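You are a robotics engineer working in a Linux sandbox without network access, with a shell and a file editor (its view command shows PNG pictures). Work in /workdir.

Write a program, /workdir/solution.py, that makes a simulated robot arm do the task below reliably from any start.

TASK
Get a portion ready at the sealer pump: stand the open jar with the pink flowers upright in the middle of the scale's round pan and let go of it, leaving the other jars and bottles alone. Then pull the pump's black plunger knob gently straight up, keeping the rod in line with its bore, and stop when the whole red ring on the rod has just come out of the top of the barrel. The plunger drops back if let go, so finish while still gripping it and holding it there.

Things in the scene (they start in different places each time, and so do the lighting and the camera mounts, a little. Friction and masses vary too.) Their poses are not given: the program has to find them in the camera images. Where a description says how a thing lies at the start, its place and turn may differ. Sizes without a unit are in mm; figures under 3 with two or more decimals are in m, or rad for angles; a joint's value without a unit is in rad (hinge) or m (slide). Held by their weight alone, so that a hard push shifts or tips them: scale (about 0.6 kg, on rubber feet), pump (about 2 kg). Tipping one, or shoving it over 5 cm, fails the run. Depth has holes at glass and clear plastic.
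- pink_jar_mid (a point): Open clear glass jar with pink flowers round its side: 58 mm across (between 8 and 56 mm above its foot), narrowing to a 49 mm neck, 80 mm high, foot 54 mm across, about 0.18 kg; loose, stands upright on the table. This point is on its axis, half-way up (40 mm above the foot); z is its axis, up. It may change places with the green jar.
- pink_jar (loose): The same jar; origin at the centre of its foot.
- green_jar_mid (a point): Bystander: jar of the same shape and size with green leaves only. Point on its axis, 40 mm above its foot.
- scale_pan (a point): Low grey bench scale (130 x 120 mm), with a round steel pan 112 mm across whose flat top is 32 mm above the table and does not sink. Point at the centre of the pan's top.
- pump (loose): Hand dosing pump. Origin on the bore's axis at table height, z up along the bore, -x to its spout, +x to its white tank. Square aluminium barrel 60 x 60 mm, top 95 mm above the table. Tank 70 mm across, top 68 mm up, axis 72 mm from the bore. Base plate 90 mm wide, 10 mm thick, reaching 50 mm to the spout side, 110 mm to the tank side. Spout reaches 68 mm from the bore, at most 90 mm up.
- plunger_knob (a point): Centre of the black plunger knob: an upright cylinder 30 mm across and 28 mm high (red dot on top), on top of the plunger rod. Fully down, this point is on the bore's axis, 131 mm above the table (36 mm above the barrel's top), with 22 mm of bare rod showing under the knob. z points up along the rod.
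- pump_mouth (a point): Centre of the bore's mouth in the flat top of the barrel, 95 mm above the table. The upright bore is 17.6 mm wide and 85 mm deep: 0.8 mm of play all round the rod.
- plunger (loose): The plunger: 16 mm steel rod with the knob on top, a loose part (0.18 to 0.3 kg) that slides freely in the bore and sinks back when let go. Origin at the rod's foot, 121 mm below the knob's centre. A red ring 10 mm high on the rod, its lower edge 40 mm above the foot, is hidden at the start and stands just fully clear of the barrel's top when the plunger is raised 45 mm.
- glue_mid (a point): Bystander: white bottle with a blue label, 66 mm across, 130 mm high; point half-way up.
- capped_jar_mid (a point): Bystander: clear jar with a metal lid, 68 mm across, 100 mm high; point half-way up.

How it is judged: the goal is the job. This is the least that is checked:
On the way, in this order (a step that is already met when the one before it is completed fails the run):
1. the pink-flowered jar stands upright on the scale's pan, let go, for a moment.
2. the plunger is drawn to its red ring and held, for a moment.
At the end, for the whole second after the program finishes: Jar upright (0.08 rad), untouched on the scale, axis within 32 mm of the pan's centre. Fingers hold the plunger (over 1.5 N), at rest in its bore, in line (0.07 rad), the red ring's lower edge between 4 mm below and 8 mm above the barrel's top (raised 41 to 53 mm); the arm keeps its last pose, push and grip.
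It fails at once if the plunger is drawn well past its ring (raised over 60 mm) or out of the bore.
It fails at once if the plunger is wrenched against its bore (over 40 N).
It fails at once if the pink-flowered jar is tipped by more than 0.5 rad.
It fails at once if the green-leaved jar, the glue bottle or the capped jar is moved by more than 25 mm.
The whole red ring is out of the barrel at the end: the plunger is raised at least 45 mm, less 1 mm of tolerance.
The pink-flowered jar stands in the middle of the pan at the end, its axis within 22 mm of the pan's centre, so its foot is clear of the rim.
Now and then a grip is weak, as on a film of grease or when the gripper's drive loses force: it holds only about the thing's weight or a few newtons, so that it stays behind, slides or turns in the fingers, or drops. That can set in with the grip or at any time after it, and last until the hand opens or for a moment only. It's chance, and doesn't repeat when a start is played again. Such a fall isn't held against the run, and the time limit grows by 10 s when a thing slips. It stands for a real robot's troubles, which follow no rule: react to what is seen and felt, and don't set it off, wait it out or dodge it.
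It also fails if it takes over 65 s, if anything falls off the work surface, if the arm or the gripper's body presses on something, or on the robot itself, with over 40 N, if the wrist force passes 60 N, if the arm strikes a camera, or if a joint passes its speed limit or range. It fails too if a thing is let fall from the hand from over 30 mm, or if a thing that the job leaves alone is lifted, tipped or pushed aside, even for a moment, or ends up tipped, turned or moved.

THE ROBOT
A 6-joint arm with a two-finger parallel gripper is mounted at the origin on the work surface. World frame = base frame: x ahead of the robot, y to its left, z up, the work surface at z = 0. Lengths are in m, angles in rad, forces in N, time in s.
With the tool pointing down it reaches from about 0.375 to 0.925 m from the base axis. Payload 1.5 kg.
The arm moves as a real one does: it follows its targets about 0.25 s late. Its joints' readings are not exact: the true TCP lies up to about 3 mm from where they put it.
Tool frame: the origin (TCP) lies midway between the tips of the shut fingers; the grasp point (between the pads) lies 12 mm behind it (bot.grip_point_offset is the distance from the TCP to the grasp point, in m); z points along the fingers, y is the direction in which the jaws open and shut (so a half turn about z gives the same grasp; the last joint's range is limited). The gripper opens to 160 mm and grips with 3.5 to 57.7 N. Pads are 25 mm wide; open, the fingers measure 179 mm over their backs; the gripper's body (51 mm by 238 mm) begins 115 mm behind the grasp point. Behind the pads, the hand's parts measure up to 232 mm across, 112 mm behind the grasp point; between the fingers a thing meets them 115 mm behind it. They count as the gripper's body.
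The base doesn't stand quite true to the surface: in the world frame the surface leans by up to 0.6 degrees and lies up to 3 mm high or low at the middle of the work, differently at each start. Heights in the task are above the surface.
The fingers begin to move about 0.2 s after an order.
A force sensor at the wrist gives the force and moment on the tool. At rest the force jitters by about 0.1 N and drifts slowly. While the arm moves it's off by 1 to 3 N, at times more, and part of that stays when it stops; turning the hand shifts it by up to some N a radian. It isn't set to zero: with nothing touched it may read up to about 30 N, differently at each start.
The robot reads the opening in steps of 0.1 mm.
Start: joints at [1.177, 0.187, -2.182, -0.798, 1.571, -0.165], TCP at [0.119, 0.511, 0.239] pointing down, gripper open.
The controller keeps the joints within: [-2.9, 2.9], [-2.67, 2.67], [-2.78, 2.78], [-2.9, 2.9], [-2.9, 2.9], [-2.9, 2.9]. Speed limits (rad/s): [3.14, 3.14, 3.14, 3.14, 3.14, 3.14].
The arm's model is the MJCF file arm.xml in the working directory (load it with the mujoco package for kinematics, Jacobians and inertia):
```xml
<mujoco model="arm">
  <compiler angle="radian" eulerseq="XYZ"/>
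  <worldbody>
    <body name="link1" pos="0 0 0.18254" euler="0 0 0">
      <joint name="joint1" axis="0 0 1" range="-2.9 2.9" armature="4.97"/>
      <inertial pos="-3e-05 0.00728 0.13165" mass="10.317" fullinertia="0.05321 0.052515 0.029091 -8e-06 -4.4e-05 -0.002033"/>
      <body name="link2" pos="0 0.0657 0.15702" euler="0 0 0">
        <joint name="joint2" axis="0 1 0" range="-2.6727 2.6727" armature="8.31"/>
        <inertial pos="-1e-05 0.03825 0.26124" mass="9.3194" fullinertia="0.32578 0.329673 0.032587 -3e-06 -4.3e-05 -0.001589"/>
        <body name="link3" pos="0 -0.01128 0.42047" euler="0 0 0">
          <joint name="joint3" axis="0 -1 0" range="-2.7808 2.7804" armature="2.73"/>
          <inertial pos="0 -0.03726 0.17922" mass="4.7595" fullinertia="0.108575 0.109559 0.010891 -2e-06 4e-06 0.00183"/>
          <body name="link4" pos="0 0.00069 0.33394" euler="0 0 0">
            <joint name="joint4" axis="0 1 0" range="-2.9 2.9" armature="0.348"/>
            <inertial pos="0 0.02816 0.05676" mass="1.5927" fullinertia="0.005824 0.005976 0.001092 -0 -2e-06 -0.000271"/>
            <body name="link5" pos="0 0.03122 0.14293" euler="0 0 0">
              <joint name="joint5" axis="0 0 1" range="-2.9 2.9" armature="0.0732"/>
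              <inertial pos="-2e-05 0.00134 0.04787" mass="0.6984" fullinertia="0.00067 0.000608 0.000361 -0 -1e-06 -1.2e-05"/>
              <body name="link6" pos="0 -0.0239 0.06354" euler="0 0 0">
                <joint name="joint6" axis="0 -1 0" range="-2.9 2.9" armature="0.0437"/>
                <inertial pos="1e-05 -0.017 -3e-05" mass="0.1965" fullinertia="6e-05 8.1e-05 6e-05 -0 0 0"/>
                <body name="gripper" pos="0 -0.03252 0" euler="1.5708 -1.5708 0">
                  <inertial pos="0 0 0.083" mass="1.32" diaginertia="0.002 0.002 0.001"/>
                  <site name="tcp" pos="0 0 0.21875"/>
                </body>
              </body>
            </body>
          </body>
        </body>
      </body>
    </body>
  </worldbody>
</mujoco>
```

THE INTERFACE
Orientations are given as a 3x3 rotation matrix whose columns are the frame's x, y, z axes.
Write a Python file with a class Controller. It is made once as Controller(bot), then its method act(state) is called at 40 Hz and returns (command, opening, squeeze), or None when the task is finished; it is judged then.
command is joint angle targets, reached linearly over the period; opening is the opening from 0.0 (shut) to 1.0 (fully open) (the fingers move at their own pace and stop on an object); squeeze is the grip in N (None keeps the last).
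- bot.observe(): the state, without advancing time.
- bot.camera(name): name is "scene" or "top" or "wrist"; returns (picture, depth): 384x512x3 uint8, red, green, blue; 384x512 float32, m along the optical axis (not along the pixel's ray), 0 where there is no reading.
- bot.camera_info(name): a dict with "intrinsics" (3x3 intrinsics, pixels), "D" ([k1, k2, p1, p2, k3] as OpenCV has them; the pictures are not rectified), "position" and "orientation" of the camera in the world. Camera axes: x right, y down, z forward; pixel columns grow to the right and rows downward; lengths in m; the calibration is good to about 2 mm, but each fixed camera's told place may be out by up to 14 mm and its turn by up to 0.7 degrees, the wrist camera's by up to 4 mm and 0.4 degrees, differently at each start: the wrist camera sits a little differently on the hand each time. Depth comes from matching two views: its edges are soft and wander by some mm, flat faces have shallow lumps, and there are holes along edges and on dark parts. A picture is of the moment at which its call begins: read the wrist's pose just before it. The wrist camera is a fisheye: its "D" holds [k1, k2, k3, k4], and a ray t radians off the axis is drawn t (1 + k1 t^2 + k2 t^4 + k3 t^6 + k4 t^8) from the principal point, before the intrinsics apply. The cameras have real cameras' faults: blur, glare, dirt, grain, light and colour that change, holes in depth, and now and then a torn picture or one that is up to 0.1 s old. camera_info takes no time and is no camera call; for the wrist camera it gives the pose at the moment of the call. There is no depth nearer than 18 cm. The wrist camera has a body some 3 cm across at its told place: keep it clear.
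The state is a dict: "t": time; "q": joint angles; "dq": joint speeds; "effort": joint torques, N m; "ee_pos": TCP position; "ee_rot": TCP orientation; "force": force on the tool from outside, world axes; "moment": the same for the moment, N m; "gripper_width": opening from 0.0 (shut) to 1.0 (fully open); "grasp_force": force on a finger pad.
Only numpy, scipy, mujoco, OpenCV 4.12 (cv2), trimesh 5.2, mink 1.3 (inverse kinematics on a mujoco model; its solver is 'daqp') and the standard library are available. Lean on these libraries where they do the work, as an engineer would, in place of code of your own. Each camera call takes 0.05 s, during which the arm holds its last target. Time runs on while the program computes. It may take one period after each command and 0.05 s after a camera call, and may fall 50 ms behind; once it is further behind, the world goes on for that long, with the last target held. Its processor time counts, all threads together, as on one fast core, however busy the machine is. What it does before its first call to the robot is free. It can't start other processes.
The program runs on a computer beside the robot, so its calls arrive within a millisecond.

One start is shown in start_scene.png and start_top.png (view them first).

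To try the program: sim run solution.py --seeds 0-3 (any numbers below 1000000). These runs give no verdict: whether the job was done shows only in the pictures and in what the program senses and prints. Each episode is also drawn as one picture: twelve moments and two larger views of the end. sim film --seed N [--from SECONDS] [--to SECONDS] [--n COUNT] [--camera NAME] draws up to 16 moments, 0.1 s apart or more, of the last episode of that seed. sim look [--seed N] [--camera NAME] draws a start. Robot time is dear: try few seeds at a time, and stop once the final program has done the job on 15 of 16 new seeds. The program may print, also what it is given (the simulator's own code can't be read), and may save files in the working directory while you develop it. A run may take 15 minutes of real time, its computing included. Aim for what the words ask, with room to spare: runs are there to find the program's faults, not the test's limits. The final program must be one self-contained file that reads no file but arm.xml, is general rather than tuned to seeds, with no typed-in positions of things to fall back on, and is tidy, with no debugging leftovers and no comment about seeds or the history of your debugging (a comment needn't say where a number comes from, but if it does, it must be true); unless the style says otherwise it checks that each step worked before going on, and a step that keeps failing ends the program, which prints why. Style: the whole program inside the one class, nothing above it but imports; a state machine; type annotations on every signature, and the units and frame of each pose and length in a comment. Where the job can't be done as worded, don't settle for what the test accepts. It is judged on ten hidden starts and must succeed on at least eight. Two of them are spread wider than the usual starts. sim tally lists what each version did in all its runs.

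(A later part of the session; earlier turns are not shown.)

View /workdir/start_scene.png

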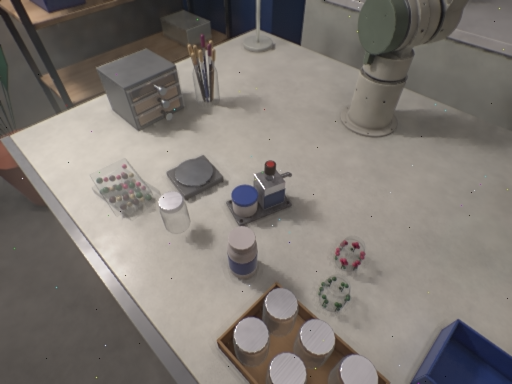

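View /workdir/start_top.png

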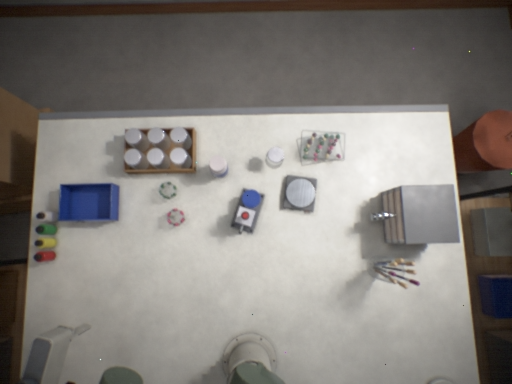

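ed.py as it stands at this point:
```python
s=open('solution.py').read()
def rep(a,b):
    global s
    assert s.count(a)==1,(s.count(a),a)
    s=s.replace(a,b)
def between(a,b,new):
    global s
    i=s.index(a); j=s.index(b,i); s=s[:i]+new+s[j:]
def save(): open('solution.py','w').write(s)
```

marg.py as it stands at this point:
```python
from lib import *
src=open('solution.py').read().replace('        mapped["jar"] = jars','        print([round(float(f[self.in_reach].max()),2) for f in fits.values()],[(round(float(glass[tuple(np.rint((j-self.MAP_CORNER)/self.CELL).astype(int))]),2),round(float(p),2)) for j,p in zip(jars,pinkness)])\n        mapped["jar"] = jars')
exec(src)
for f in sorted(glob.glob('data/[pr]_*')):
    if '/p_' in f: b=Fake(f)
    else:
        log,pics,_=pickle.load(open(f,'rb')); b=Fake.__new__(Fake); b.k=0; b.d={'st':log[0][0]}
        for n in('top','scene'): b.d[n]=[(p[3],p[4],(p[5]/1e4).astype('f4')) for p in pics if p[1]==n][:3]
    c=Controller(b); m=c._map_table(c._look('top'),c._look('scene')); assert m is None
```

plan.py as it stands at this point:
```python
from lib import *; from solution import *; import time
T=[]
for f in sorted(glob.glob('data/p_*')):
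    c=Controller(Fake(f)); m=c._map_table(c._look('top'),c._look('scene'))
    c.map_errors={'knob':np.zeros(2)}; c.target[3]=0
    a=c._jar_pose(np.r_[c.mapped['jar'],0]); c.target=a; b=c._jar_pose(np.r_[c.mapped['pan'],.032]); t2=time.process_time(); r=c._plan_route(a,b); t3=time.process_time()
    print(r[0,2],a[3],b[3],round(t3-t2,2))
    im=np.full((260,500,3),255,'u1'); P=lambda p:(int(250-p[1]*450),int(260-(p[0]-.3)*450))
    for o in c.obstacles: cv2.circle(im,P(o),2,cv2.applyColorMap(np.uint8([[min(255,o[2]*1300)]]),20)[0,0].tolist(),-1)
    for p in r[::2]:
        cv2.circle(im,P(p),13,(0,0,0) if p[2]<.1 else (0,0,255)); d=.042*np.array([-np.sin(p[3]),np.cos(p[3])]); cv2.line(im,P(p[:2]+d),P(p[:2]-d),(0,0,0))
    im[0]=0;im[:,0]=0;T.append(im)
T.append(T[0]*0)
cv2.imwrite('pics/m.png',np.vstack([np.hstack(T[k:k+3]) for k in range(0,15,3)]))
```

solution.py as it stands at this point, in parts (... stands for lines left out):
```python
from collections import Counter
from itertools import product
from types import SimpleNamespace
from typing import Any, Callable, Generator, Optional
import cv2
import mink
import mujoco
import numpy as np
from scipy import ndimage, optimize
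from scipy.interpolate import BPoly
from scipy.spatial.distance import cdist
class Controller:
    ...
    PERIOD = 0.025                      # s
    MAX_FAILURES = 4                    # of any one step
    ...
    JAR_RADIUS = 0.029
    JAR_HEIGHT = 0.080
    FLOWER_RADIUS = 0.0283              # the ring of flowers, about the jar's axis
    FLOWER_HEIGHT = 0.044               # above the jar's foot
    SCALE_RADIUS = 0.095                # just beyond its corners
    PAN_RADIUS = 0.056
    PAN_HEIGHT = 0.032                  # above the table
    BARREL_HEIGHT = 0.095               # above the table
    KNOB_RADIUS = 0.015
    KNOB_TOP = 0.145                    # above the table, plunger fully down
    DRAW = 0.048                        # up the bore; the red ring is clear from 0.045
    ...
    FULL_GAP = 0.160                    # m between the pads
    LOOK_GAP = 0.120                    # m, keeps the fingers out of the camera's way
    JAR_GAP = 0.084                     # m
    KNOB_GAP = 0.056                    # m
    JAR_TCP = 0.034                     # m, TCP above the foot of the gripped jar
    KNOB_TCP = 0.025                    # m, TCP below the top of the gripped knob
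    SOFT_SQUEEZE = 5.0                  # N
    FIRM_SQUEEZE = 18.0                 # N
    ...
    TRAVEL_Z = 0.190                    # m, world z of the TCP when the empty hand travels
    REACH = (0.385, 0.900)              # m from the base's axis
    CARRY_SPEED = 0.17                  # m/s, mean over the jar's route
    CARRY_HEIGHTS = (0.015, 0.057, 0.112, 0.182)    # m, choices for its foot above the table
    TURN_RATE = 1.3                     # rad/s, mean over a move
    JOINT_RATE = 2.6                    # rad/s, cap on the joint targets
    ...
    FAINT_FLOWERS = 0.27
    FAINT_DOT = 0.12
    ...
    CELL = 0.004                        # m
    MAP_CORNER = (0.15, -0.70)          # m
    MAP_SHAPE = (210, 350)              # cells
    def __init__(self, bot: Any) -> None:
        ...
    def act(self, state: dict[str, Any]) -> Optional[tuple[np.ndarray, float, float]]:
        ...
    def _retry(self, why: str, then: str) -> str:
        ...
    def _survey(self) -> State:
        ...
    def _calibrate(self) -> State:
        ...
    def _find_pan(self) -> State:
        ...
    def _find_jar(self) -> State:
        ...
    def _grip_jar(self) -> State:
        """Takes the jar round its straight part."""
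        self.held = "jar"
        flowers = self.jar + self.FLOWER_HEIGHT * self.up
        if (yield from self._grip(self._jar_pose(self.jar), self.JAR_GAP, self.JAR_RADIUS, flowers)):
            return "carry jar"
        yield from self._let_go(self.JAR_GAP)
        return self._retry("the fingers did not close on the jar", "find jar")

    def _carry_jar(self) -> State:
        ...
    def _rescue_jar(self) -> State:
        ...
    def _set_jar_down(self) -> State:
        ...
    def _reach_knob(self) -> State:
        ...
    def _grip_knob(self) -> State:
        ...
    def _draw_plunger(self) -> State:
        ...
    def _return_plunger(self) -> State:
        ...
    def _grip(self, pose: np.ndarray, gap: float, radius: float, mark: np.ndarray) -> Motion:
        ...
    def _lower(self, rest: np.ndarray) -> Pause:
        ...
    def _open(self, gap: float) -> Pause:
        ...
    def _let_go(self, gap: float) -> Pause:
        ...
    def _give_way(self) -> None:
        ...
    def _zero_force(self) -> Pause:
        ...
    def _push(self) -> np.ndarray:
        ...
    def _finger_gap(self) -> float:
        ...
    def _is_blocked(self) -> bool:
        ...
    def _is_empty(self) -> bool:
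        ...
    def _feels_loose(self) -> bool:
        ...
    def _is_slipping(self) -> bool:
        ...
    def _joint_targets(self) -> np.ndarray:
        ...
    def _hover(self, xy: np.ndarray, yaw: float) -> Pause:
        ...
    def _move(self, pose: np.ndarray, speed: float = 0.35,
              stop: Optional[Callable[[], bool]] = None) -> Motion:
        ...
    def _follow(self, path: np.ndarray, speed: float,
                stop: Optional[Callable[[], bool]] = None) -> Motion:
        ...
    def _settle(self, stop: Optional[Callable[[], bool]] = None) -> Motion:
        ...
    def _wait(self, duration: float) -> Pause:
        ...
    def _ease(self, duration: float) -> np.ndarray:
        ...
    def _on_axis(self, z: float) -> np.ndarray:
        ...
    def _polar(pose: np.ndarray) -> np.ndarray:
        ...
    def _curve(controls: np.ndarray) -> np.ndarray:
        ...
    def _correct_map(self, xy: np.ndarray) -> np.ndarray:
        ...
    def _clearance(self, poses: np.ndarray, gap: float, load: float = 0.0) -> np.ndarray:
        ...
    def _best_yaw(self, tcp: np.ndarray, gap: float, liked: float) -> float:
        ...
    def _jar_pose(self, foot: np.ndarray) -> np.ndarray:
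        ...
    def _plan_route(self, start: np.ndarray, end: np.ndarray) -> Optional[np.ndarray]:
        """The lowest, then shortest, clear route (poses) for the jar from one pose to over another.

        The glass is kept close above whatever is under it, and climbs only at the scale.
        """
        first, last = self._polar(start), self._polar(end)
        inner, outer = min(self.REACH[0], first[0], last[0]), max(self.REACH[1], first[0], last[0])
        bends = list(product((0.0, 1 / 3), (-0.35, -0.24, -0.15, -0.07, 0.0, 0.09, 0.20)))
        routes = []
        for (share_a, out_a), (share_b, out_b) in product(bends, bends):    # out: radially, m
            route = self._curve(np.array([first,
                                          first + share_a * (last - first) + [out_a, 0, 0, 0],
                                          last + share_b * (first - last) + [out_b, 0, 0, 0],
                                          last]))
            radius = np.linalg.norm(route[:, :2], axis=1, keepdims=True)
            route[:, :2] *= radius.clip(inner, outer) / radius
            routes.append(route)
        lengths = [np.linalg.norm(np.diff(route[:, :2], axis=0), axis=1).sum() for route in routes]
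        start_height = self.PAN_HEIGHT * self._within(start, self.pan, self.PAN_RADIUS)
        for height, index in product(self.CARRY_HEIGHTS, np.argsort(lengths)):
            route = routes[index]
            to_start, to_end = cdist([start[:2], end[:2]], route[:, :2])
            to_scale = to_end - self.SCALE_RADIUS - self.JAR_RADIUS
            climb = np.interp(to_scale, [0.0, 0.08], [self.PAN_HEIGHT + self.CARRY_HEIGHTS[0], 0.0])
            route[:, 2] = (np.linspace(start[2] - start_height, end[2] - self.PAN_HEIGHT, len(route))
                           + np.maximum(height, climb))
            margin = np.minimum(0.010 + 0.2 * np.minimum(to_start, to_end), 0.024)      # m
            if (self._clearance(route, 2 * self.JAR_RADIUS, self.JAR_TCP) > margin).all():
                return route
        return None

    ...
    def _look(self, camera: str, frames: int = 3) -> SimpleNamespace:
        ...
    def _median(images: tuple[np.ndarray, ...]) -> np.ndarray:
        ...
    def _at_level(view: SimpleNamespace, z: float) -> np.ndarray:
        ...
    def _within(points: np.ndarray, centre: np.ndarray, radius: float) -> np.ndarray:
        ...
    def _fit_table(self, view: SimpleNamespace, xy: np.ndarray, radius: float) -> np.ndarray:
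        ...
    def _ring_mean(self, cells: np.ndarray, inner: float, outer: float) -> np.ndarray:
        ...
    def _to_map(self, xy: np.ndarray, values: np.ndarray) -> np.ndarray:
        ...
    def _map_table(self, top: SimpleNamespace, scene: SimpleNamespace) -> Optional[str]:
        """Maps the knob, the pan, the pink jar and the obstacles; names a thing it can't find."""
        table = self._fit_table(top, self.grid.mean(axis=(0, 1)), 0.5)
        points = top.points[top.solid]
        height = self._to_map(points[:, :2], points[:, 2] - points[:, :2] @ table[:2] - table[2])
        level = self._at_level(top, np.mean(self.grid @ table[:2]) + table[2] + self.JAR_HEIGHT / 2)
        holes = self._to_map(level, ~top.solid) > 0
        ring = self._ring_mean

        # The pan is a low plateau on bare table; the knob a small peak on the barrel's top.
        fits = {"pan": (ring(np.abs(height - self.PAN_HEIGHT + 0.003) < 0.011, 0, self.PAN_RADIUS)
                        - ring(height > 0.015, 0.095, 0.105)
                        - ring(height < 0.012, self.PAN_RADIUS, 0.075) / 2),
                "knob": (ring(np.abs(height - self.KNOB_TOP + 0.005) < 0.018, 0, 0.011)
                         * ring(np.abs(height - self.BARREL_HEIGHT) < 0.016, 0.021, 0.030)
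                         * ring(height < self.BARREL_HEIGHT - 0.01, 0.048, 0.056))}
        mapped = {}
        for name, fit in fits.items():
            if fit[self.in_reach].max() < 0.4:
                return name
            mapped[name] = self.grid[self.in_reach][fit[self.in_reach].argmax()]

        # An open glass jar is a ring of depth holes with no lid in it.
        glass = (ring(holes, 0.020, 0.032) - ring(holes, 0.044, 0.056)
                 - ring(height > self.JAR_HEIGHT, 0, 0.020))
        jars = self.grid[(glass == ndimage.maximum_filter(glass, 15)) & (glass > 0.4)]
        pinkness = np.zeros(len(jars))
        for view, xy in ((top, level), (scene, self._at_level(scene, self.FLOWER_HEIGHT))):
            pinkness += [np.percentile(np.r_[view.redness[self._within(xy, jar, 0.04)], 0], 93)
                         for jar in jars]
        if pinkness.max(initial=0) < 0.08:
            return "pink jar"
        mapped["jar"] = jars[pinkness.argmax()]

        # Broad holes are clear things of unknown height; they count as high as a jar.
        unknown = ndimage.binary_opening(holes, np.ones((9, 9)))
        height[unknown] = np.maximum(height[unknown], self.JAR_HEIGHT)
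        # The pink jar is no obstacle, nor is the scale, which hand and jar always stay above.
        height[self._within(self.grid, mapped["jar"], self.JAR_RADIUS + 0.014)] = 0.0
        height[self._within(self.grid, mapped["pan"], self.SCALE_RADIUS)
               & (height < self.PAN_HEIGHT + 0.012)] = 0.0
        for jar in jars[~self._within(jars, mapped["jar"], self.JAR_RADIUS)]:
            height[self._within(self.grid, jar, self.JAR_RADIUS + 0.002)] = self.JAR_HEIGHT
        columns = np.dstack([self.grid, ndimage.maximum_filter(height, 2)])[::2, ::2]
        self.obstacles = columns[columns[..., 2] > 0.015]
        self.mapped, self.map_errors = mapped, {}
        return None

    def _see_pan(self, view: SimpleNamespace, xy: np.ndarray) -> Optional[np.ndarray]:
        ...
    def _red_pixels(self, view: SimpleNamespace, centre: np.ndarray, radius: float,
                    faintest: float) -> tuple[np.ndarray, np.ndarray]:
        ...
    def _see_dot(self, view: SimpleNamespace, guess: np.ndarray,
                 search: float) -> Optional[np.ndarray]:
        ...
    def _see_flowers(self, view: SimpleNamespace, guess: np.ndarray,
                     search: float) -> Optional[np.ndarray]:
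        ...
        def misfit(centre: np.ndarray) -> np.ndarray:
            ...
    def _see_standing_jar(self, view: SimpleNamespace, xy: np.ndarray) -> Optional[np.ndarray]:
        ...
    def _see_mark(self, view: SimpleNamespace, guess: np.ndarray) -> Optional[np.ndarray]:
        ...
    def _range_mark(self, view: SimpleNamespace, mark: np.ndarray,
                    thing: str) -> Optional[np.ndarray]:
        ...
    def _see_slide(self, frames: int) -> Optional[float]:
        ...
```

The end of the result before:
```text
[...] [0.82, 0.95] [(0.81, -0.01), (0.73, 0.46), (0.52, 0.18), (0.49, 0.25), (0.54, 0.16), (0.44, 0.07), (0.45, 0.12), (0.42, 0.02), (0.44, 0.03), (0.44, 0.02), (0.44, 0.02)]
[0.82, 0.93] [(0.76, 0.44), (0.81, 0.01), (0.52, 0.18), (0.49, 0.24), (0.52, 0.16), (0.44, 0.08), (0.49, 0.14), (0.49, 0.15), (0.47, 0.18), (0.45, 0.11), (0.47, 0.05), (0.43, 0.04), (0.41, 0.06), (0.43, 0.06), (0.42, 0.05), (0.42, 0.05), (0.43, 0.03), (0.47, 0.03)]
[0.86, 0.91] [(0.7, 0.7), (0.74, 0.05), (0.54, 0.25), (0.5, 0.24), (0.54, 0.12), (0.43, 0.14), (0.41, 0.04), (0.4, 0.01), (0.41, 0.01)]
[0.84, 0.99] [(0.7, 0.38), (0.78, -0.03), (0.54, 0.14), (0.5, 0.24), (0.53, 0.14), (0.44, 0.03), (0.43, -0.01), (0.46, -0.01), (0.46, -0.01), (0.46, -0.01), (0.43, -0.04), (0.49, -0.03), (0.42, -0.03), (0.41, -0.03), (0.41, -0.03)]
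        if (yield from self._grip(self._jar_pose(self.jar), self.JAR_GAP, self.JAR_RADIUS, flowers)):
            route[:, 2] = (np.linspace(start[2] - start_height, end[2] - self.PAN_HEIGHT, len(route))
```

```bash
cd /workdir; python - <<'E'
from ed import *
between("        # An open glass jar is a ring","        jars = self.grid",'''        # An open glass jar is a ring of depth holes with no lid in it, and no part of a broad hole.
        narrow = holes & ~ndimage.grey_opening(holes, 13)
        glass = (ring(narrow, 0.020, 0.032) - ring(holes, 0.044, 0.056)
                 - ring(height > self.JAR_HEIGHT, 0, 0.020))
''')
between("        # Broad holes are clear","        columns =",'''        # Clear things give no height; they count as high as a jar. The pink jar is no obstacle,
        # nor is the scale, which the hand and the jar are kept above.
        clear = ndimage.grey_opening(holes, 9)
        for jar in jars[~self._within(jars, mapped["jar"], self.JAR_RADIUS)]:
            clear |= self._within(self.grid, jar, self.JAR_RADIUS + 0.002)
        clear &= ~self._within(self.grid, mapped["jar"], self.JAR_RADIUS + 0.006)
        height[self._within(self.grid, mapped["jar"], self.JAR_RADIUS + 0.016)] = 0.0
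        height[self._within(self.grid, mapped["pan"], self.SCALE_RADIUS)
               & (height < self.PAN_HEIGHT + 0.012)] = 0.0
        height = np.maximum(height, clear * self.JAR_HEIGHT)
''')
rep('''        flowers = self.jar + self.FLOWER_HEIGHT * self.up
        if (yield from self._grip(self._jar_pose(self.jar), self''','''        pose, flowers = self._jar_pose(self.jar), self.jar + self.FLOWER_HEIGHT * self.up
        if (yield from self._grip(pose, self''')
rep('''            route[:, 2] = (np.linspace(start[2] - start_height, end[2] - self.PAN_HEIGHT, len(route))
                           + np.maximum(height, climb))
''','''            on_table = np.linspace(start[2] - start_height, end[2] - self.PAN_HEIGHT, len(route))
            route[:, 2] = on_table + np.maximum(height, climb)
''')
save()
E
python marg.py; python plan.py | tr '\n' ';'; cat solution.py
```

```text
[0.84, 0.99] [(0.47, 0.0), (0.73, 0.01), (0.78, 0.51), (0.4, 0.05), (0.4, 0.05), (0.49, 0.12), (0.48, 0.12), (0.46, 0.12)]
[0.86, 0.88] [(0.74, 0.46), (0.78, -0.01), (0.78, -0.01)]
[0.82, 0.99] [(0.42, 0.01), (0.8, -0.03), (0.76, 0.53)]
[0.87, 0.93] [(0.72, 0.68), (0.76, 0.05), (0.43, 0.02), (0.55, 0.07), (0.41, 0.04), (0.41, 0.04), (0.42, 0.04), (0.41, 0.01), (0.44, 0.01)]
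[0.84, 0.94] [(0.75, -0.0), (0.79, 0.53), (0.48, 0.04), (0.46, 0.04), (0.46, 0.04), (0.45, 0.04), (0.45, 0.01)]
[0.83, 0.95] [(0.69, 0.37), (0.78, -0.03), (0.44, -0.04), (0.5, -0.03)]
[0.83, 0.99] [(0.66, 0.62), (0.8, -0.01), (0.46, 0.2), (0.46, 0.18), (0.46, 0.18), (0.43, 0.04), (0.43, 0.04), (0.5, 0.03), (0.46, 0.02), (0.54, 0.02), (0.46, 0.02), (0.46, 0.02)]
[0.84, 0.93] [(0.76, 0.42), (0.81, -0.01), (0.43, 0.14), (0.43, 0.14), (0.47, 0.15), (0.48, 0.1), (0.54, 0.05), (0.43, 0.04), (0.49, 0.05), (0.47, 0.06), (0.47, 0.06), (0.42, 0.06), (0.46, 0.06), (0.43, 0.05), (0.45, 0.03), (0.45, 0.03), (0.44, 0.03)]
[0.83, 0.94] [(0.82, -0.01), (0.72, 0.47), (0.41, 0.12), (0.46, 0.03), (0.46, 0.03), (0.46, 0.02), (0.46, 0.02), (0.46, 0.01), (0.4, 0.02), (0.41, 0.03)]
[0.83, 0.95] [(0.77, -0.01), (0.68, 0.43)]
[0.87, 1.0] [(0.77, -0.01), (0.79, 0.54), (0.52, 0.19), (0.44, 0.1), (0.41, 0.03), (0.41, 0.03)]
[0.82, 0.94] [(0.77, 0.58), (0.73, -0.0), (0.73, -0.0), (0.54, 0.02), (0.47, 0.02), (0.43, 0.02), (0.43, 0.02), (0.46, 0.01), (0.41, 0.01)]
[0.84, 0.99] [(0.65, 0.31), (0.75, -0.01), (0.75, -0.01)]
[0.85, 0.96] [(0.77, -0.02), (0.77, -0.02), (0.8, 0.44)]
[0.84, 0.88] [(0.4, 0.01), (0.74, 0.45), (0.8, 0.01)]
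[0.83, 0.93] [(0.74, 0.0), (0.8, 0.54), (0.41, 0.01), (0.41, 0.01), (0.41, 0.09), (0.46, 0.04), (0.4, 0.04), (0.45, 0.05), (0.54, 0.04), (0.54, 0.04), (0.44, 0.01), (0.42, 0.01), (0.41, 0.01)]
[0.83, 0.98] [(0.68, 0.63), (0.79, -0.01), (0.42, 0.2), (0.42, 0.2), (0.42, 0.2), (0.51, 0.04), (0.51, 0.04), (0.42, 0.03), (0.42, 0.02), (0.52, 0.02), (0.43, 0.02), (0.56, 0.02)]
[0.84, 0.88] [(0.4, 0.01), (0.74, 0.45), (0.8, 0.01)]
[0.86, 0.99] [(0.75, -0.01), (0.79, 0.54), (0.47, 0.19), (0.41, 0.1), (0.41, 0.1), (0.4, 0.03)]
[0.82, 0.92] [(0.75, -0.01), (0.66, 0.43), (0.4, 0.02)]
[0.84, 0.94] [(0.79, -0.01), (0.74, 0.48), (0.45, 0.09), (0.5, 0.02), (0.5, 0.02), (0.44, 0.02), (0.4, 0.03), (0.46, 0.02), (0.49, 0.02), (0.42, 0.01)]
[0.81, 0.85] [(0.77, -0.0), (0.71, 0.43)]
[0.84, 0.95] [(0.7, 0.53), (0.7, 0.55), (0.76, 0.01), (0.76, 0.02), (0.42, 0.17), (0.49, 0.17), (0.47, 0.03), (0.41, 0.03), (0.41, 0.02), (0.44, 0.03), (0.41, 0.03), (0.44, 0.02), (0.43, 0.01)]
[0.82, 0.95] [(0.73, 0.56), (0.78, -0.03), (0.44, 0.15), (0.44, 0.01), (0.47, 0.02), (0.45, 0.02), (0.46, 0.01), (0.49, 0.01), (0.47, 0.01)]
[0.83, 0.89] [(0.48, -0.02), (0.73, -0.02), (0.7, 0.58), (0.7, 0.64), (0.48, 0.19), (0.51, 0.1), (0.46, 0.06), (0.54, 0.01), (0.51, -0.03)]
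[0.82, 0.98] [(0.72, -0.0), (0.68, 0.58), (0.42, 0.01)]
[0.85, 0.94] [(0.78, 0.57), (0.77, 0.0), (0.46, 0.14), (0.51, 0.02)]
[0.83, 0.91] [(0.8, -0.03), (0.77, 0.54)]
[0.86, 0.91] [(0.7, 0.7), (0.74, 0.05), (0.41, 0.04), (0.4, 0.01), (0.41, 0.01)]
[0.84, 0.99] [(0.7, 0.38), (0.78, -0.03), (0.43, -0.01), (0.46, -0.01), (0.46, -0.01), (0.46, -0.01), (0.43, -0.04), (0.49, -0.03), (0.42, -0.03), (0.41, -0.03), (0.41, -0.03)]
[0.82, 0.95] [(0.81, -0.01), (0.73, 0.46), (0.45, 0.12), (0.42, 0.02), (0.44, 0.03), (0.44, 0.02), (0.44, 0.02)]
[0.82, 0.93] [(0.76, 0.44), (0.81, 0.01), (0.49, 0.14), (0.49, 0.15), (0.47, 0.18), (0.45, 0.11), (0.47, 0.05), (0.43, 0.04), (0.41, 0.06), (0.43, 0.06), (0.42, 0.05), (0.42, 0.05), (0.43, 0.03), (0.47, 0.03)]
[0.86, 0.91] [(0.7, 0.7), (0.74, 0.05), (0.41, 0.04), (0.4, 0.01), (0.41, 0.01)]
[0.84, 0.99] [(0.7, 0.38), (0.78, -0.03), (0.43, -0.01), (0.46, -0.01), (0.46, -0.01), (0.46, -0.01), (0.43, -0.04), (0.49, -0.03), (0.42, -0.03), (0.41, -0.03), (0.41, -0.03)]
0.049 -0.4363323129985824 -0.4363323129985824 0.1;0.049 0.0 0.0 0.08;0.049 0.0 0.0 0.1;0.049 0.0 0.2617993877991494 0.13;0.049 0.0 0.0 0.01;0.049 0.0 0.2617993877991494 0.09;0.049 0.0 0.0 0.01;0.14600000000000002 -0.6981317007977318 -0.9599310885968813 0.55;0.049 0.0 0.0 0.01;0.049 0.0 0.5235987755982988 0.01;0.14600000000000002 0.0 0.0 0.45;0.049 0.0 0.0 0.01;0.049 0.0 0.0 0.01;0.049 0.0 0.0 0.29;from collections import Counter
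from itertools import product
from types import SimpleNamespace
from typing import Any, Callable, Generator, Optional

import cv2
import mink
import mujoco
import numpy as np
from scipy import ndimage, optimize
from scipy.interpolate import BPoly
from scipy.spatial.distance import cdist


class Controller:
    """Stands the pink jar on the scale, then draws the pump's plunger to its red ring.

    A state machine: each state is a generator that yields once per control period and
    returns the name of the next state.

    Units are m, rad, N and s. Points are in the world (base) frame unless a comment says
    otherwise; a "height" is above the table. A "pose" is [x, y, z, yaw] of the TCP in the
    world frame, with the fingers square to the table and yaw the heading of the tool's x axis.
    """

    State = Generator[None, None, str]
    Motion = Generator[None, None, bool]
    Pause = Generator[None, None, None]

    PERIOD = 0.025                      # s
    MAX_FAILURES = 4                    # of any one step

    # The things, m.
    JAR_RADIUS = 0.029
    JAR_HEIGHT = 0.080
    FLOWER_RADIUS = 0.0283              # the ring of flowers, about the jar's axis
    FLOWER_HEIGHT = 0.044               # above the jar's foot
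    SCALE_RADIUS = 0.095                # just beyond its corners
    PAN_RADIUS = 0.056
    PAN_HEIGHT = 0.032                  # above the table
    BARREL_HEIGHT = 0.095               # above the table
    KNOB_RADIUS = 0.015
    KNOB_TOP = 0.145                    # above the table, plunger fully down
    DRAW = 0.048                        # up the bore; the red ring is clear from 0.045

    # The hand.
    FULL_GAP = 0.160                    # m between the pads
    LOOK_GAP = 0.120                    # m, keeps the fingers out of the camera's way
    JAR_GAP = 0.084                     # m
    KNOB_GAP = 0.056                    # m
    JAR_TCP = 0.034                     # m, TCP above the foot of the gripped jar
    KNOB_TCP = 0.025                    # m, TCP below the top of the gripped knob
    SOFT_SQUEEZE = 5.0                  # N
    FIRM_SQUEEZE = 18.0                 # N

    # Motion.
    TRAVEL_Z = 0.190                    # m, world z of the TCP when the empty hand travels
    REACH = (0.385, 0.900)              # m from the base's axis
    CARRY_SPEED = 0.17                  # m/s, mean over the jar's route
    CARRY_HEIGHTS = (0.015, 0.057, 0.112, 0.182)    # m, choices for its foot above the table
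    TURN_RATE = 1.3                     # rad/s, mean over a move
    JOINT_RATE = 2.6                    # rad/s, cap on the joint targets

    # The least redness to expect (see _look); the dot may lie in the hand's shadow.
    FAINT_FLOWERS = 0.27
    FAINT_DOT = 0.12

    # The map: a grid over the table in world xy.
    CELL = 0.004                        # m
    MAP_CORNER = (0.15, -0.70)          # m
    MAP_SHAPE = (210, 350)              # cells

    def __init__(self, bot: Any) -> None:
        cv2.setNumThreads(1)
        model = mujoco.MjModel.from_xml_path("arm.xml")
        self.arm = mink.Configuration(model)
        self.tcp_task = mink.FrameTask("tcp", "site", position_cost=1.0, orientation_cost=1.0)
        self.joint_limits = [mink.ConfigurationLimit(model, min_distance_from_limits=0.01)]
        self.grid = self.MAP_CORNER + self.CELL * np.moveaxis(np.indices(self.MAP_SHAPE), 0, -1)
        radius = np.linalg.norm(self.grid, axis=-1)
        self.in_reach = (radius > self.REACH[0] - 0.05) & (radius < self.REACH[1] + 0.05)

        self.bot = bot
        self.sensed = bot.observe()
        self.arm.update(np.array(self.sensed["q"]))
        heading = np.asarray(self.sensed["ee_rot"])[:, 0]
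        self.home = np.r_[self.sensed["ee_pos"], np.arctan2(heading[1], heading[0])]  # pose
        self.target = self.home.copy()          # commanded pose
        self.gap = self.LOOK_GAP                # commanded opening, m
        self.squeeze = self.SOFT_SQUEEZE        # commanded grip, N

        self.pixel_rays: dict[str, np.ndarray] = {}     # camera frame, scaled to z = 1
        self.camera_shift = np.zeros(3)         # wrist camera's true less told place, tool frame, m
        self.up = np.array([0.0, 0.0, 1.0])     # the table's normal, world
        self.mapped: dict[str, np.ndarray] = {}     # things as the top camera has them, world xy, m
        self.map_errors: dict[str, np.ndarray] = {}     # wrist camera's xy less the mapped xy, m
        self.obstacles = np.zeros((0, 3))       # mapped columns [x, y, height], m
        self.knob = np.zeros(3)                 # centre of the lowered knob's top, world, m
        self.pan = np.zeros(3)                  # centre of the pan's top, world, m
        self.jar = np.zeros(3)                  # where the jar's foot stands or is to, world, m
        self.route = np.zeros((0, 4))           # poses along which the jar is carried
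        self.held = "jar"                       # what was gripped last: "jar" or "knob"
        self.held_mark = np.zeros(3)            # its flowers' or dot's centre, tool frame, m
        self.held_gap = 0.0                     # the opening on it, m
        self.slide = 0.0                        # how far it has slid down in the fingers, m
        self.next_glance = 0.0                  # time of the next look at it, s
        self.force_zero = np.zeros(3)           # world, N

        self.states: dict[str, Callable[[], Controller.State]] = {
            "survey": self._survey,
            "calibrate": self._calibrate,
            "find pan": self._find_pan,
            "find jar": self._find_jar,
            "grip jar": self._grip_jar,
            "carry jar": self._carry_jar,
            "rescue jar": self._rescue_jar,
            "set jar down": self._set_jar_down,
            "reach knob": self._reach_knob,
            "grip knob": self._grip_knob,
            "draw plunger": self._draw_plunger,
            "return plunger": self._return_plunger,
        }
        self.failures: Counter[str] = Counter()
        self.state = "survey"
        self.running = self._survey()

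    def act(self, state: dict[str, Any]) -> Optional[tuple[np.ndarray, float, float]]:
        """Runs the state machine for one period; it ends in "done" or "failed"."""
        self.sensed = state
        while self.state in self.states:
            try:
                next(self.running)
            except StopIteration as end:
                self.state = end.value
                if self.state in self.states:
                    self.running = self.states[self.state]()
            else:
                return self._joint_targets(), self.gap / self.FULL_GAP, self.squeeze
        return None

    def _retry(self, why: str, then: str) -> str:
        """Counts a failure of the running state; gives the state to go on with."""
        self.failures[self.state] += 1
        if self.failures[self.state] >= self.MAX_FAILURES:
            print(f"Giving up, '{self.state}' keeps failing: {why}.")
            return "failed"
        print(f"'{self.state}' failed at {self.sensed['t']:.1f} s: {why}; next: '{then}'.")
        return then

    # ------------------------------------------------------------------ states

    def _survey(self) -> State:
        """Maps the table with the fixed cameras, the arm out of their way."""
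        if not np.allclose(self.target, self.home):
            yield from self._move(self.home)
        yield
        missing = self._map_table(self._look("top"), self._look("scene"))
        if missing:
            return self._retry(f"the fixed cameras show no {missing}", "survey")
        return "calibrate"

    def _calibrate(self) -> State:
        """Looks at the knob twice, half a turn apart, which cancels the camera's mounting error."""
        xy = self.mapped["knob"]
        dots, slopes = [], []
        for turn in (np.pi / 2, -np.pi / 2):
            yield from self._move(np.r_[xy, self.TRAVEL_Z, np.arctan2(xy[1], xy[0]) + turn])
            view = self._look("wrist")
            table = self._fit_table(view, xy, 0.25)
            dot = self._see_dot(view, np.r_[xy, table @ np.r_[xy, 1] + self.KNOB_TOP], 0.04)
            if dot is None:
                return self._retry("the knob's red dot is not in sight", "survey")
            top = self._range_mark(view, dot, "knob")
            dots.append(dot if top is None else top)
            slopes.append(table[:2])
        error = (dots[0] - dots[1]) / 2 * [1, 1, 0]
        if np.linalg.norm(error) > 0.009:
            return self._retry("two looks at the knob disagree", "calibrate")
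        self.camera_shift += error @ self.sensed["ee_rot"]
        self.knob = np.mean(dots, axis=0)
        self.map_errors["knob"] = self.knob[:2] - xy
        normal = np.r_[-np.mean(slopes, axis=0), 1.0]
        self.up = normal / np.linalg.norm(normal)
        return "find pan"

    def _find_pan(self) -> State:
        """Measures the pan from above, before the jar is in the camera's way."""
        xy = self._correct_map(self.mapped["pan"])
        yield from self._hover(xy, self._best_yaw(np.r_[xy, self.TRAVEL_Z], self.LOOK_GAP, 0.0))
        pan = self._see_pan(self._look("wrist"), xy)
        if pan is None:
            return self._retry("the scale's pan is not in sight", "survey")
        self.pan = pan
        self.map_errors["pan"] = pan[:2] - self.mapped["pan"]
        self.jar = np.r_[self._correct_map(self.mapped["jar"]), 0.0]
        return "find jar"

    def _find_jar(self) -> State:
        """Measures the standing jar; the plunger comes next once it is in the middle of the pan."""
        yield from self._hover(self.jar[:2], self._jar_pose(self.jar)[3])
        view = self._look("wrist")
        flowers = self._see_flowers(view, self.jar + self.FLOWER_HEIGHT * self.up, 0.16)
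        if flowers is None:
            return self._retry("the pink flowers are not in sight", "survey")
        if np.linalg.norm(flowers[:2] - self.jar[:2]) > 0.025:
            yield from self._hover(flowers[:2], self.target[3])
            view = self._look("wrist")
        foot = self._see_standing_jar(view, flowers[:2])
        if foot is None:
            self.jar[:2] = flowers[:2]
            return self._retry("the pink jar is not seen standing upright", "find jar")
        self.jar = foot
        if "jar" not in self.map_errors:
            if not self._within(foot, self._correct_map(self.mapped["jar"]), 0.04):
                return self._retry("the pink jar is not where it was mapped", "survey")
            self.map_errors["jar"] = foot[:2] - self.mapped["jar"]
        off_centre = np.linalg.norm(foot[:2] - self.pan[:2])
        if off_centre > 0.010:
            return "grip jar"
< truncated lines 254-603 >
... # out: radially, m
            route = self._curve(np.array([first,
                                          first + share_a * (last - first) + [out_a, 0, 0, 0],
                                          last + share_b * (first - last) + [out_b, 0, 0, 0],
                                          last]))
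            radius = np.linalg.norm(route[:, :2], axis=1, keepdims=True)
            route[:, :2] *= radius.clip(inner, outer) / radius
            routes.append(route)
        lengths = [np.linalg.norm(np.diff(route[:, :2], axis=0), axis=1).sum() for route in routes]
        start_height = self.PAN_HEIGHT * self._within(start, self.pan, self.PAN_RADIUS)
        for height, index in product(self.CARRY_HEIGHTS, np.argsort(lengths)):
            route = routes[index]
            to_start, to_end = cdist([start[:2], end[:2]], route[:, :2])
            to_scale = to_end - self.SCALE_RADIUS - self.JAR_RADIUS
            climb = np.interp(to_scale, [0.0, 0.08], [self.PAN_HEIGHT + self.CARRY_HEIGHTS[0], 0.0])
            on_table = np.linspace(start[2] - start_height, end[2] - self.PAN_HEIGHT, len(route))
            route[:, 2] = on_table + np.maximum(height, climb)
            margin = np.minimum(0.010 + 0.2 * np.minimum(to_start, to_end), 0.024)      # m
            if (self._clearance(route, 2 * self.JAR_RADIUS, self.JAR_TCP) > margin).all():
                return route
        return None

    # -------------------------------------------------------------- perception

    def _look(self, camera: str, frames: int = 3) -> SimpleNamespace:
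        """The median of some frames, which drops torn ones.

        It holds the camera's origin and each pixel's ray and point (world, m), whether it
        has depth (solid), and its redness as a share of the table's brightness: about 0 for
        grey or brown.
        """
        info, hand = self.bot.camera_info(camera), self.bot.observe()
        pictures, depths = zip(*[self.bot.camera(camera) for _ in range(frames)])
        depth = self._median(depths)
        if camera not in self.pixel_rays:
            pixels = np.indices(depth.shape, float)[::-1].reshape(2, -1).T[:, None].copy()
            lens = cv2.fisheye if camera == "wrist" else cv2
            flat = lens.undistortPoints(pixels, np.array(info["intrinsics"]), np.array(info["D"]))
            self.pixel_rays[camera] = np.dstack([flat.reshape(*depth.shape, 2).clip(-9, 9),
                                                 np.ones(depth.shape)]).astype(np.float32)
        origin = np.array(info["position"])
        if camera == "wrist":
            origin += hand["ee_rot"] @ self.camera_shift
        rays = cv2.transform(self.pixel_rays[camera], np.array(info["orientation"]))
        picture = self._median(pictures).astype(np.float32)
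        table_colour = np.median(picture[120:240:4, 160:350:4], axis=(0, 1))
        red, green, blue = cv2.split(picture / (table_colour + 1))
        redness = red - green - np.maximum(green - blue, 0)
        return SimpleNamespace(origin=origin, rays=rays, points=origin + rays * depth[..., None],
                               solid=depth > 0, redness=redness, hand=hand)

    @staticmethod
    def _median(images: tuple[np.ndarray, ...]) -> np.ndarray:
        """The median, pixel by pixel, of an odd number of images."""
        return np.partition(images, len(images) // 2, axis=0)[len(images) // 2]

    @staticmethod
    def _at_level(view: SimpleNamespace, z: float) -> np.ndarray:
        """Where each pixel's ray comes down to a world z (m): world xy, m."""
        scale = (z - view.origin[2]) / np.minimum(view.rays[..., 2:], -1e-3)
        return view.origin[:2] + view.rays[..., :2] * scale

    @staticmethod
    def _within(points: np.ndarray, centre: np.ndarray, radius: float) -> np.ndarray:
        """Which points lie within a radius (m) of a centre, in world xy."""
        return (points[..., 0] - centre[0]) ** 2 + (points[..., 1] - centre[1]) ** 2 < radius ** 2

    def _fit_table(self, view: SimpleNamespace, xy: np.ndarray, radius: float) -> np.ndarray:
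        """The table within a radius of a point, as [a, b, c] of z = a x + b y + c (world, m)."""
        points = view.points[::2, ::2][view.solid[::2, ::2]]
        points = points[self._within(points, xy, radius) & (np.abs(points[:, 2]) < 0.05)]
        design = np.column_stack([points[:, :2], np.ones(len(points))])
        plane = np.array([0.0, 0.0, np.median(points[:, 2])])
        for band in (0.015, 0.008, 0.005, 0.004):                   # m
            close = np.abs(design @ plane - points[:, 2]) < band
            plane = np.linalg.lstsq(design[close], points[close, 2], rcond=None)[0]
        return plane

    def _ring_mean(self, cells: np.ndarray, inner: float, outer: float) -> np.ndarray:
        """The mean of a map between two radii (m) round each of its cells."""
        size = int(outer / self.CELL) + 1
        radius = self.CELL * np.hypot(*np.mgrid[-size:size + 1, -size:size + 1])
        ring = ((radius >= inner) & (radius <= outer)).astype(np.float32)
        return cv2.filter2D(cells.astype(np.float32), -1, ring / ring.sum())

    def _to_map(self, xy: np.ndarray, values: np.ndarray) -> np.ndarray:
        """A map of the greatest value among the points (world xy, m) at each cell; -1 for none."""
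        index = np.rint((xy - self.MAP_CORNER) / self.CELL).astype(int)
        inside = ((index >= 0) & (index < self.MAP_SHAPE)).all(axis=-1)
        cells = np.full(self.MAP_SHAPE, -1.0)
        np.maximum.at(cells, tuple(index[inside].T), values[inside].astype(float))
        nearest, source = ndimage.distance_transform_edt(cells == -1, return_indices=True)
        return np.where(nearest < 1.5, cells[tuple(source)], -1.0)

    def _map_table(self, top: SimpleNamespace, scene: SimpleNamespace) -> Optional[str]:
        """Maps the knob, the pan, the pink jar and the obstacles; names a thing it can't find."""
        table = self._fit_table(top, self.grid.mean(axis=(0, 1)), 0.5)
        points = top.points[top.solid]
        height = self._to_map(points[:, :2], points[:, 2] - points[:, :2] @ table[:2] - table[2])
        level = self._at_level(top, np.mean(self.grid @ table[:2]) + table[2] + self.JAR_HEIGHT / 2)
        holes = self._to_map(level, ~top.solid) > 0
        ring = self._ring_mean

        # The pan is a low plateau on bare table; the knob a small peak on the barrel's top.
        fits = {"pan": (ring(np.abs(height - self.PAN_HEIGHT + 0.003) < 0.011, 0, self.PAN_RADIUS)
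                        - ring(height > 0.015, 0.095, 0.105)
                        - ring(height < 0.012, self.PAN_RADIUS, 0.075) / 2),
                "knob": (ring(np.abs(height - self.KNOB_TOP + 0.005) < 0.018, 0, 0.011)
                         * ring(np.abs(height - self.BARREL_HEIGHT) < 0.016, 0.021, 0.030)
                         * ring(height < self.BARREL_HEIGHT - 0.01, 0.048, 0.056))}
        mapped = {}
        for name, fit in fits.items():
            if fit[self.in_reach].max() < 0.4:
                return name
            mapped[name] = self.grid[self.in_reach][fit[self.in_reach].argmax()]

        # An open glass jar is a ring of depth holes with no lid in it, and no part of a broad hole.
        narrow = holes & ~ndimage.grey_opening(holes, 13)
        glass = (ring(narrow, 0.020, 0.032) - ring(holes, 0.044, 0.056)
                 - ring(height > self.JAR_HEIGHT, 0, 0.020))
        jars = self.grid[(glass == ndimage.maximum_filter(glass, 15)) & (glass > 0.4)]
        pinkness = np.zeros(len(jars))
        for view, xy in ((top, level), (scene, self._at_level(scene, self.FLOWER_HEIGHT))):
            pinkness += [np.percentile(np.r_[view.redness[self._within(xy, jar, 0.04)], 0], 93)
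                         for jar in jars]
        if pinkness.max(initial=0) < 0.08:
            return "pink jar"
        mapped["jar"] = jars[pinkness.argmax()]

        # Clear things give no height; they count as high as a jar. The pink jar is no obstacle,
        # nor is the scale, which the hand and the jar are kept above.
        clear = ndimage.grey_opening(holes, 9)
        for jar in jars[~self._within(jars, mapped["jar"], self.JAR_RADIUS)]:
            clear |= self._within(self.grid, jar, self.JAR_RADIUS + 0.002)
        clear &= ~self._within(self.grid, mapped["jar"], self.JAR_RADIUS + 0.006)
        height[self._within(self.grid, mapped["jar"], self.JAR_RADIUS + 0.016)] = 0.0
        height[self._within(self.grid, mapped["pan"], self.SCALE_RADIUS)
               & (height < self.PAN_HEIGHT + 0.012)] = 0.0
        height = np.maximum(height, clear * self.JAR_HEIGHT)
        columns = np.dstack([self.grid, ndimage.maximum_filter(height, 2)])[::2, ::2]
        self.obstacles = columns[columns[..., 2] > 0.015]
        self.mapped, self.map_errors = mapped, {}
        return None

    def _see_pan(self, view: SimpleNamespace, xy: np.ndarray) -> Optional[np.ndarray]:
        """The centre of the pan's top (world, m), sought in depth near a point (world xy, m)."""
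        table = self._fit_table(view, xy, 0.25)
        height = view.points[..., 2] - view.points[..., :2] @ table[:2] - table[2]
        top = (view.solid & self._within(view.points, xy, 0.085)
               & (np.abs(height - self.PAN_HEIGHT) < 0.005))
        points = view.points[ndimage.binary_opening(top, np.ones((3, 3)))]
        if len(points) < 100:
            return None
        shape = cv2.moments(cv2.convexHull(points[:, :2].astype(np.float32)))
        if abs(np.sqrt(shape["m00"] / np.pi) - self.PAN_RADIUS) > 0.007:
            return None
        return np.r_[np.array([shape["m10"], shape["m01"]]) / shape["m00"], np.median(points[:, 2])]

    def _red_pixels(self, view: SimpleNamespace, centre: np.ndarray, radius: float,
                    faintest: float) -> tuple[np.ndarray, np.ndarray]:
        """Weights (0 to 1) of the red pixels within a radius (m) of a point (world, m).

        They are scaled to the strongest redness there, taken as no less than faintest.
        With them comes every pixel's world xy (m) at that point's level.
        """
        xy = self._at_level(view, centre[2])
        near = self._within(xy, centre, radius)
        strong = np.sort(np.r_[view.redness[near], np.full(25, faintest)])[-25]
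        return near * np.clip(3 * view.redness / strong - 1, 0, 1), xy

    def _see_dot(self, view: SimpleNamespace, guess: np.ndarray,
                 search: float) -> Optional[np.ndarray]:
        """The red dot's centre (world, m), level with a guess and within search (m) of it."""
        red, xy = self._red_pixels(view, guess, search + self.KNOB_RADIUS, self.FAINT_DOT)
        labels, count = ndimage.label(red)
        if count == 0:
            return None
        blob = labels == np.bincount(labels[red > 0], red[red > 0]).argmax()
        radius = np.sqrt(2 * xy[blob].var(axis=0).sum())
        if not 0.4 < radius / self.KNOB_RADIUS < 1.1:
            return None
        return np.r_[np.average(xy[blob], axis=0, weights=red[blob]), guess[2]]

    def _see_flowers(self, view: SimpleNamespace, guess: np.ndarray,
                     search: float) -> Optional[np.ndarray]:
        """The flower ring's centre (world, m), level with a guess and within search (m) of it."""
        red, xy = self._red_pixels(view, guess, search + 1.2 * self.JAR_RADIUS, self.FAINT_FLOWERS)
        petals = xy[red > 0] @ [1, 1j]                              # world x + iy, m
        if len(petals) < 25:
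            return None

        # Petals vote for centres; those all to one side of a centre, as in a red blob, cancel.
        steps = np.arange(-search, search, 0.005)
        centres = (guess[:2] @ [1, 1j] + steps[:, None] + 1j * steps).ravel()
        spokes = petals[::1 + len(petals) // 250] - centres[:, None]
        votes = np.abs(np.abs(spokes) - self.FLOWER_RADIUS) < 0.006
        score = votes.sum(axis=1) - np.abs((spokes * votes).sum(axis=1)) / self.FLOWER_RADIUS
        if score.max() < 15:
            return None
        best = centres[score.argmax()]
        petals = petals[np.abs(np.abs(petals - best) - self.FLOWER_RADIUS) < 0.014]

        def misfit(centre: np.ndarray) -> np.ndarray:
            return np.abs(petals - centre @ [1, 1j]) - self.FLOWER_RADIUS

        fit = optimize.least_squares(misfit, [best.real, best.imag], loss="soft_l1", f_scale=0.004)
        return np.r_[fit.x, guess[2]]

    def _see_standing_jar(self, view: SimpleNamespace, xy: np.ndarray) -> Optional[np.ndarray]:
        """The foot (world, m) of the jar near a point (world xy, m), if it stands upright."""
        on_pan = self._within(xy, self.pan, self.PAN_RADIUS)
        floor = self.pan[2] if on_pan else self._fit_table(view, xy, 0.25) @ np.r_[xy, 1]
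        centre = self._see_flowers(view, np.r_[xy, floor + self.FLOWER_HEIGHT], 0.025)
        if centre is None:
            return None
        red, level = self._red_pixels(view, centre, 1.4 * self.JAR_RADIUS, self.FAINT_FLOWERS)
        radii = np.linalg.norm(level[red > 0] - centre[:2], axis=1)
        if np.mean(np.abs(radii - self.FLOWER_RADIUS) < 0.006) < 0.8:
            return None
        return centre - self.FLOWER_HEIGHT * self.up

    def _see_mark(self, view: SimpleNamespace, guess: np.ndarray) -> Optional[np.ndarray]:
        """The centre (world, m) of the held thing's flowers or dot, level with a guess."""
        see = self._see_flowers if self.held == "jar" else self._see_dot
        return see(view, guess, 0.02)

    def _range_mark(self, view: SimpleNamespace, mark: np.ndarray,
                    thing: str) -> Optional[np.ndarray]:
        """The jar's or knob's mark (world, m) moved along its ray to its measured depth, if any."""
        if thing == "jar":
            pixels = self._red_pixels(view, mark, 1.8 * self.JAR_RADIUS, self.FAINT_FLOWERS)[0] > 0
        else:
            pixels = self._within(self._at_level(view, mark[2]), mark, self.KNOB_RADIUS / 2)
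        levels = view.points[pixels & view.solid, 2]
        if len(levels) < 20:
            return None
        ray = mark - view.origin
        return view.origin + ray * (np.median(levels) - view.origin[2]) / ray[2]

    def _see_slide(self, frames: int) -> Optional[float]:
        """How far (m) the held thing has slid along the fingers.

        The depth of its mark tells; where there is none, the mark's parallax does.
        """
        view = self._look("wrist", frames)
        mark = view.hand["ee_pos"] + view.hand["ee_rot"] @ self.held_mark
        ranged = self._range_mark(view, mark, self.held)
        if ranged is not None:
            return float((mark - ranged) @ self.up)
        seen = self._see_mark(view, mark)
        if seen is None:
            return None
        then = (mark - view.origin) @ view.hand["ee_rot"]           # from the camera, tool frame
        now = (seen - view.origin) @ view.hand["ee_rot"]
        return float(now[2] * then[0] / now[0] - then[2])
```

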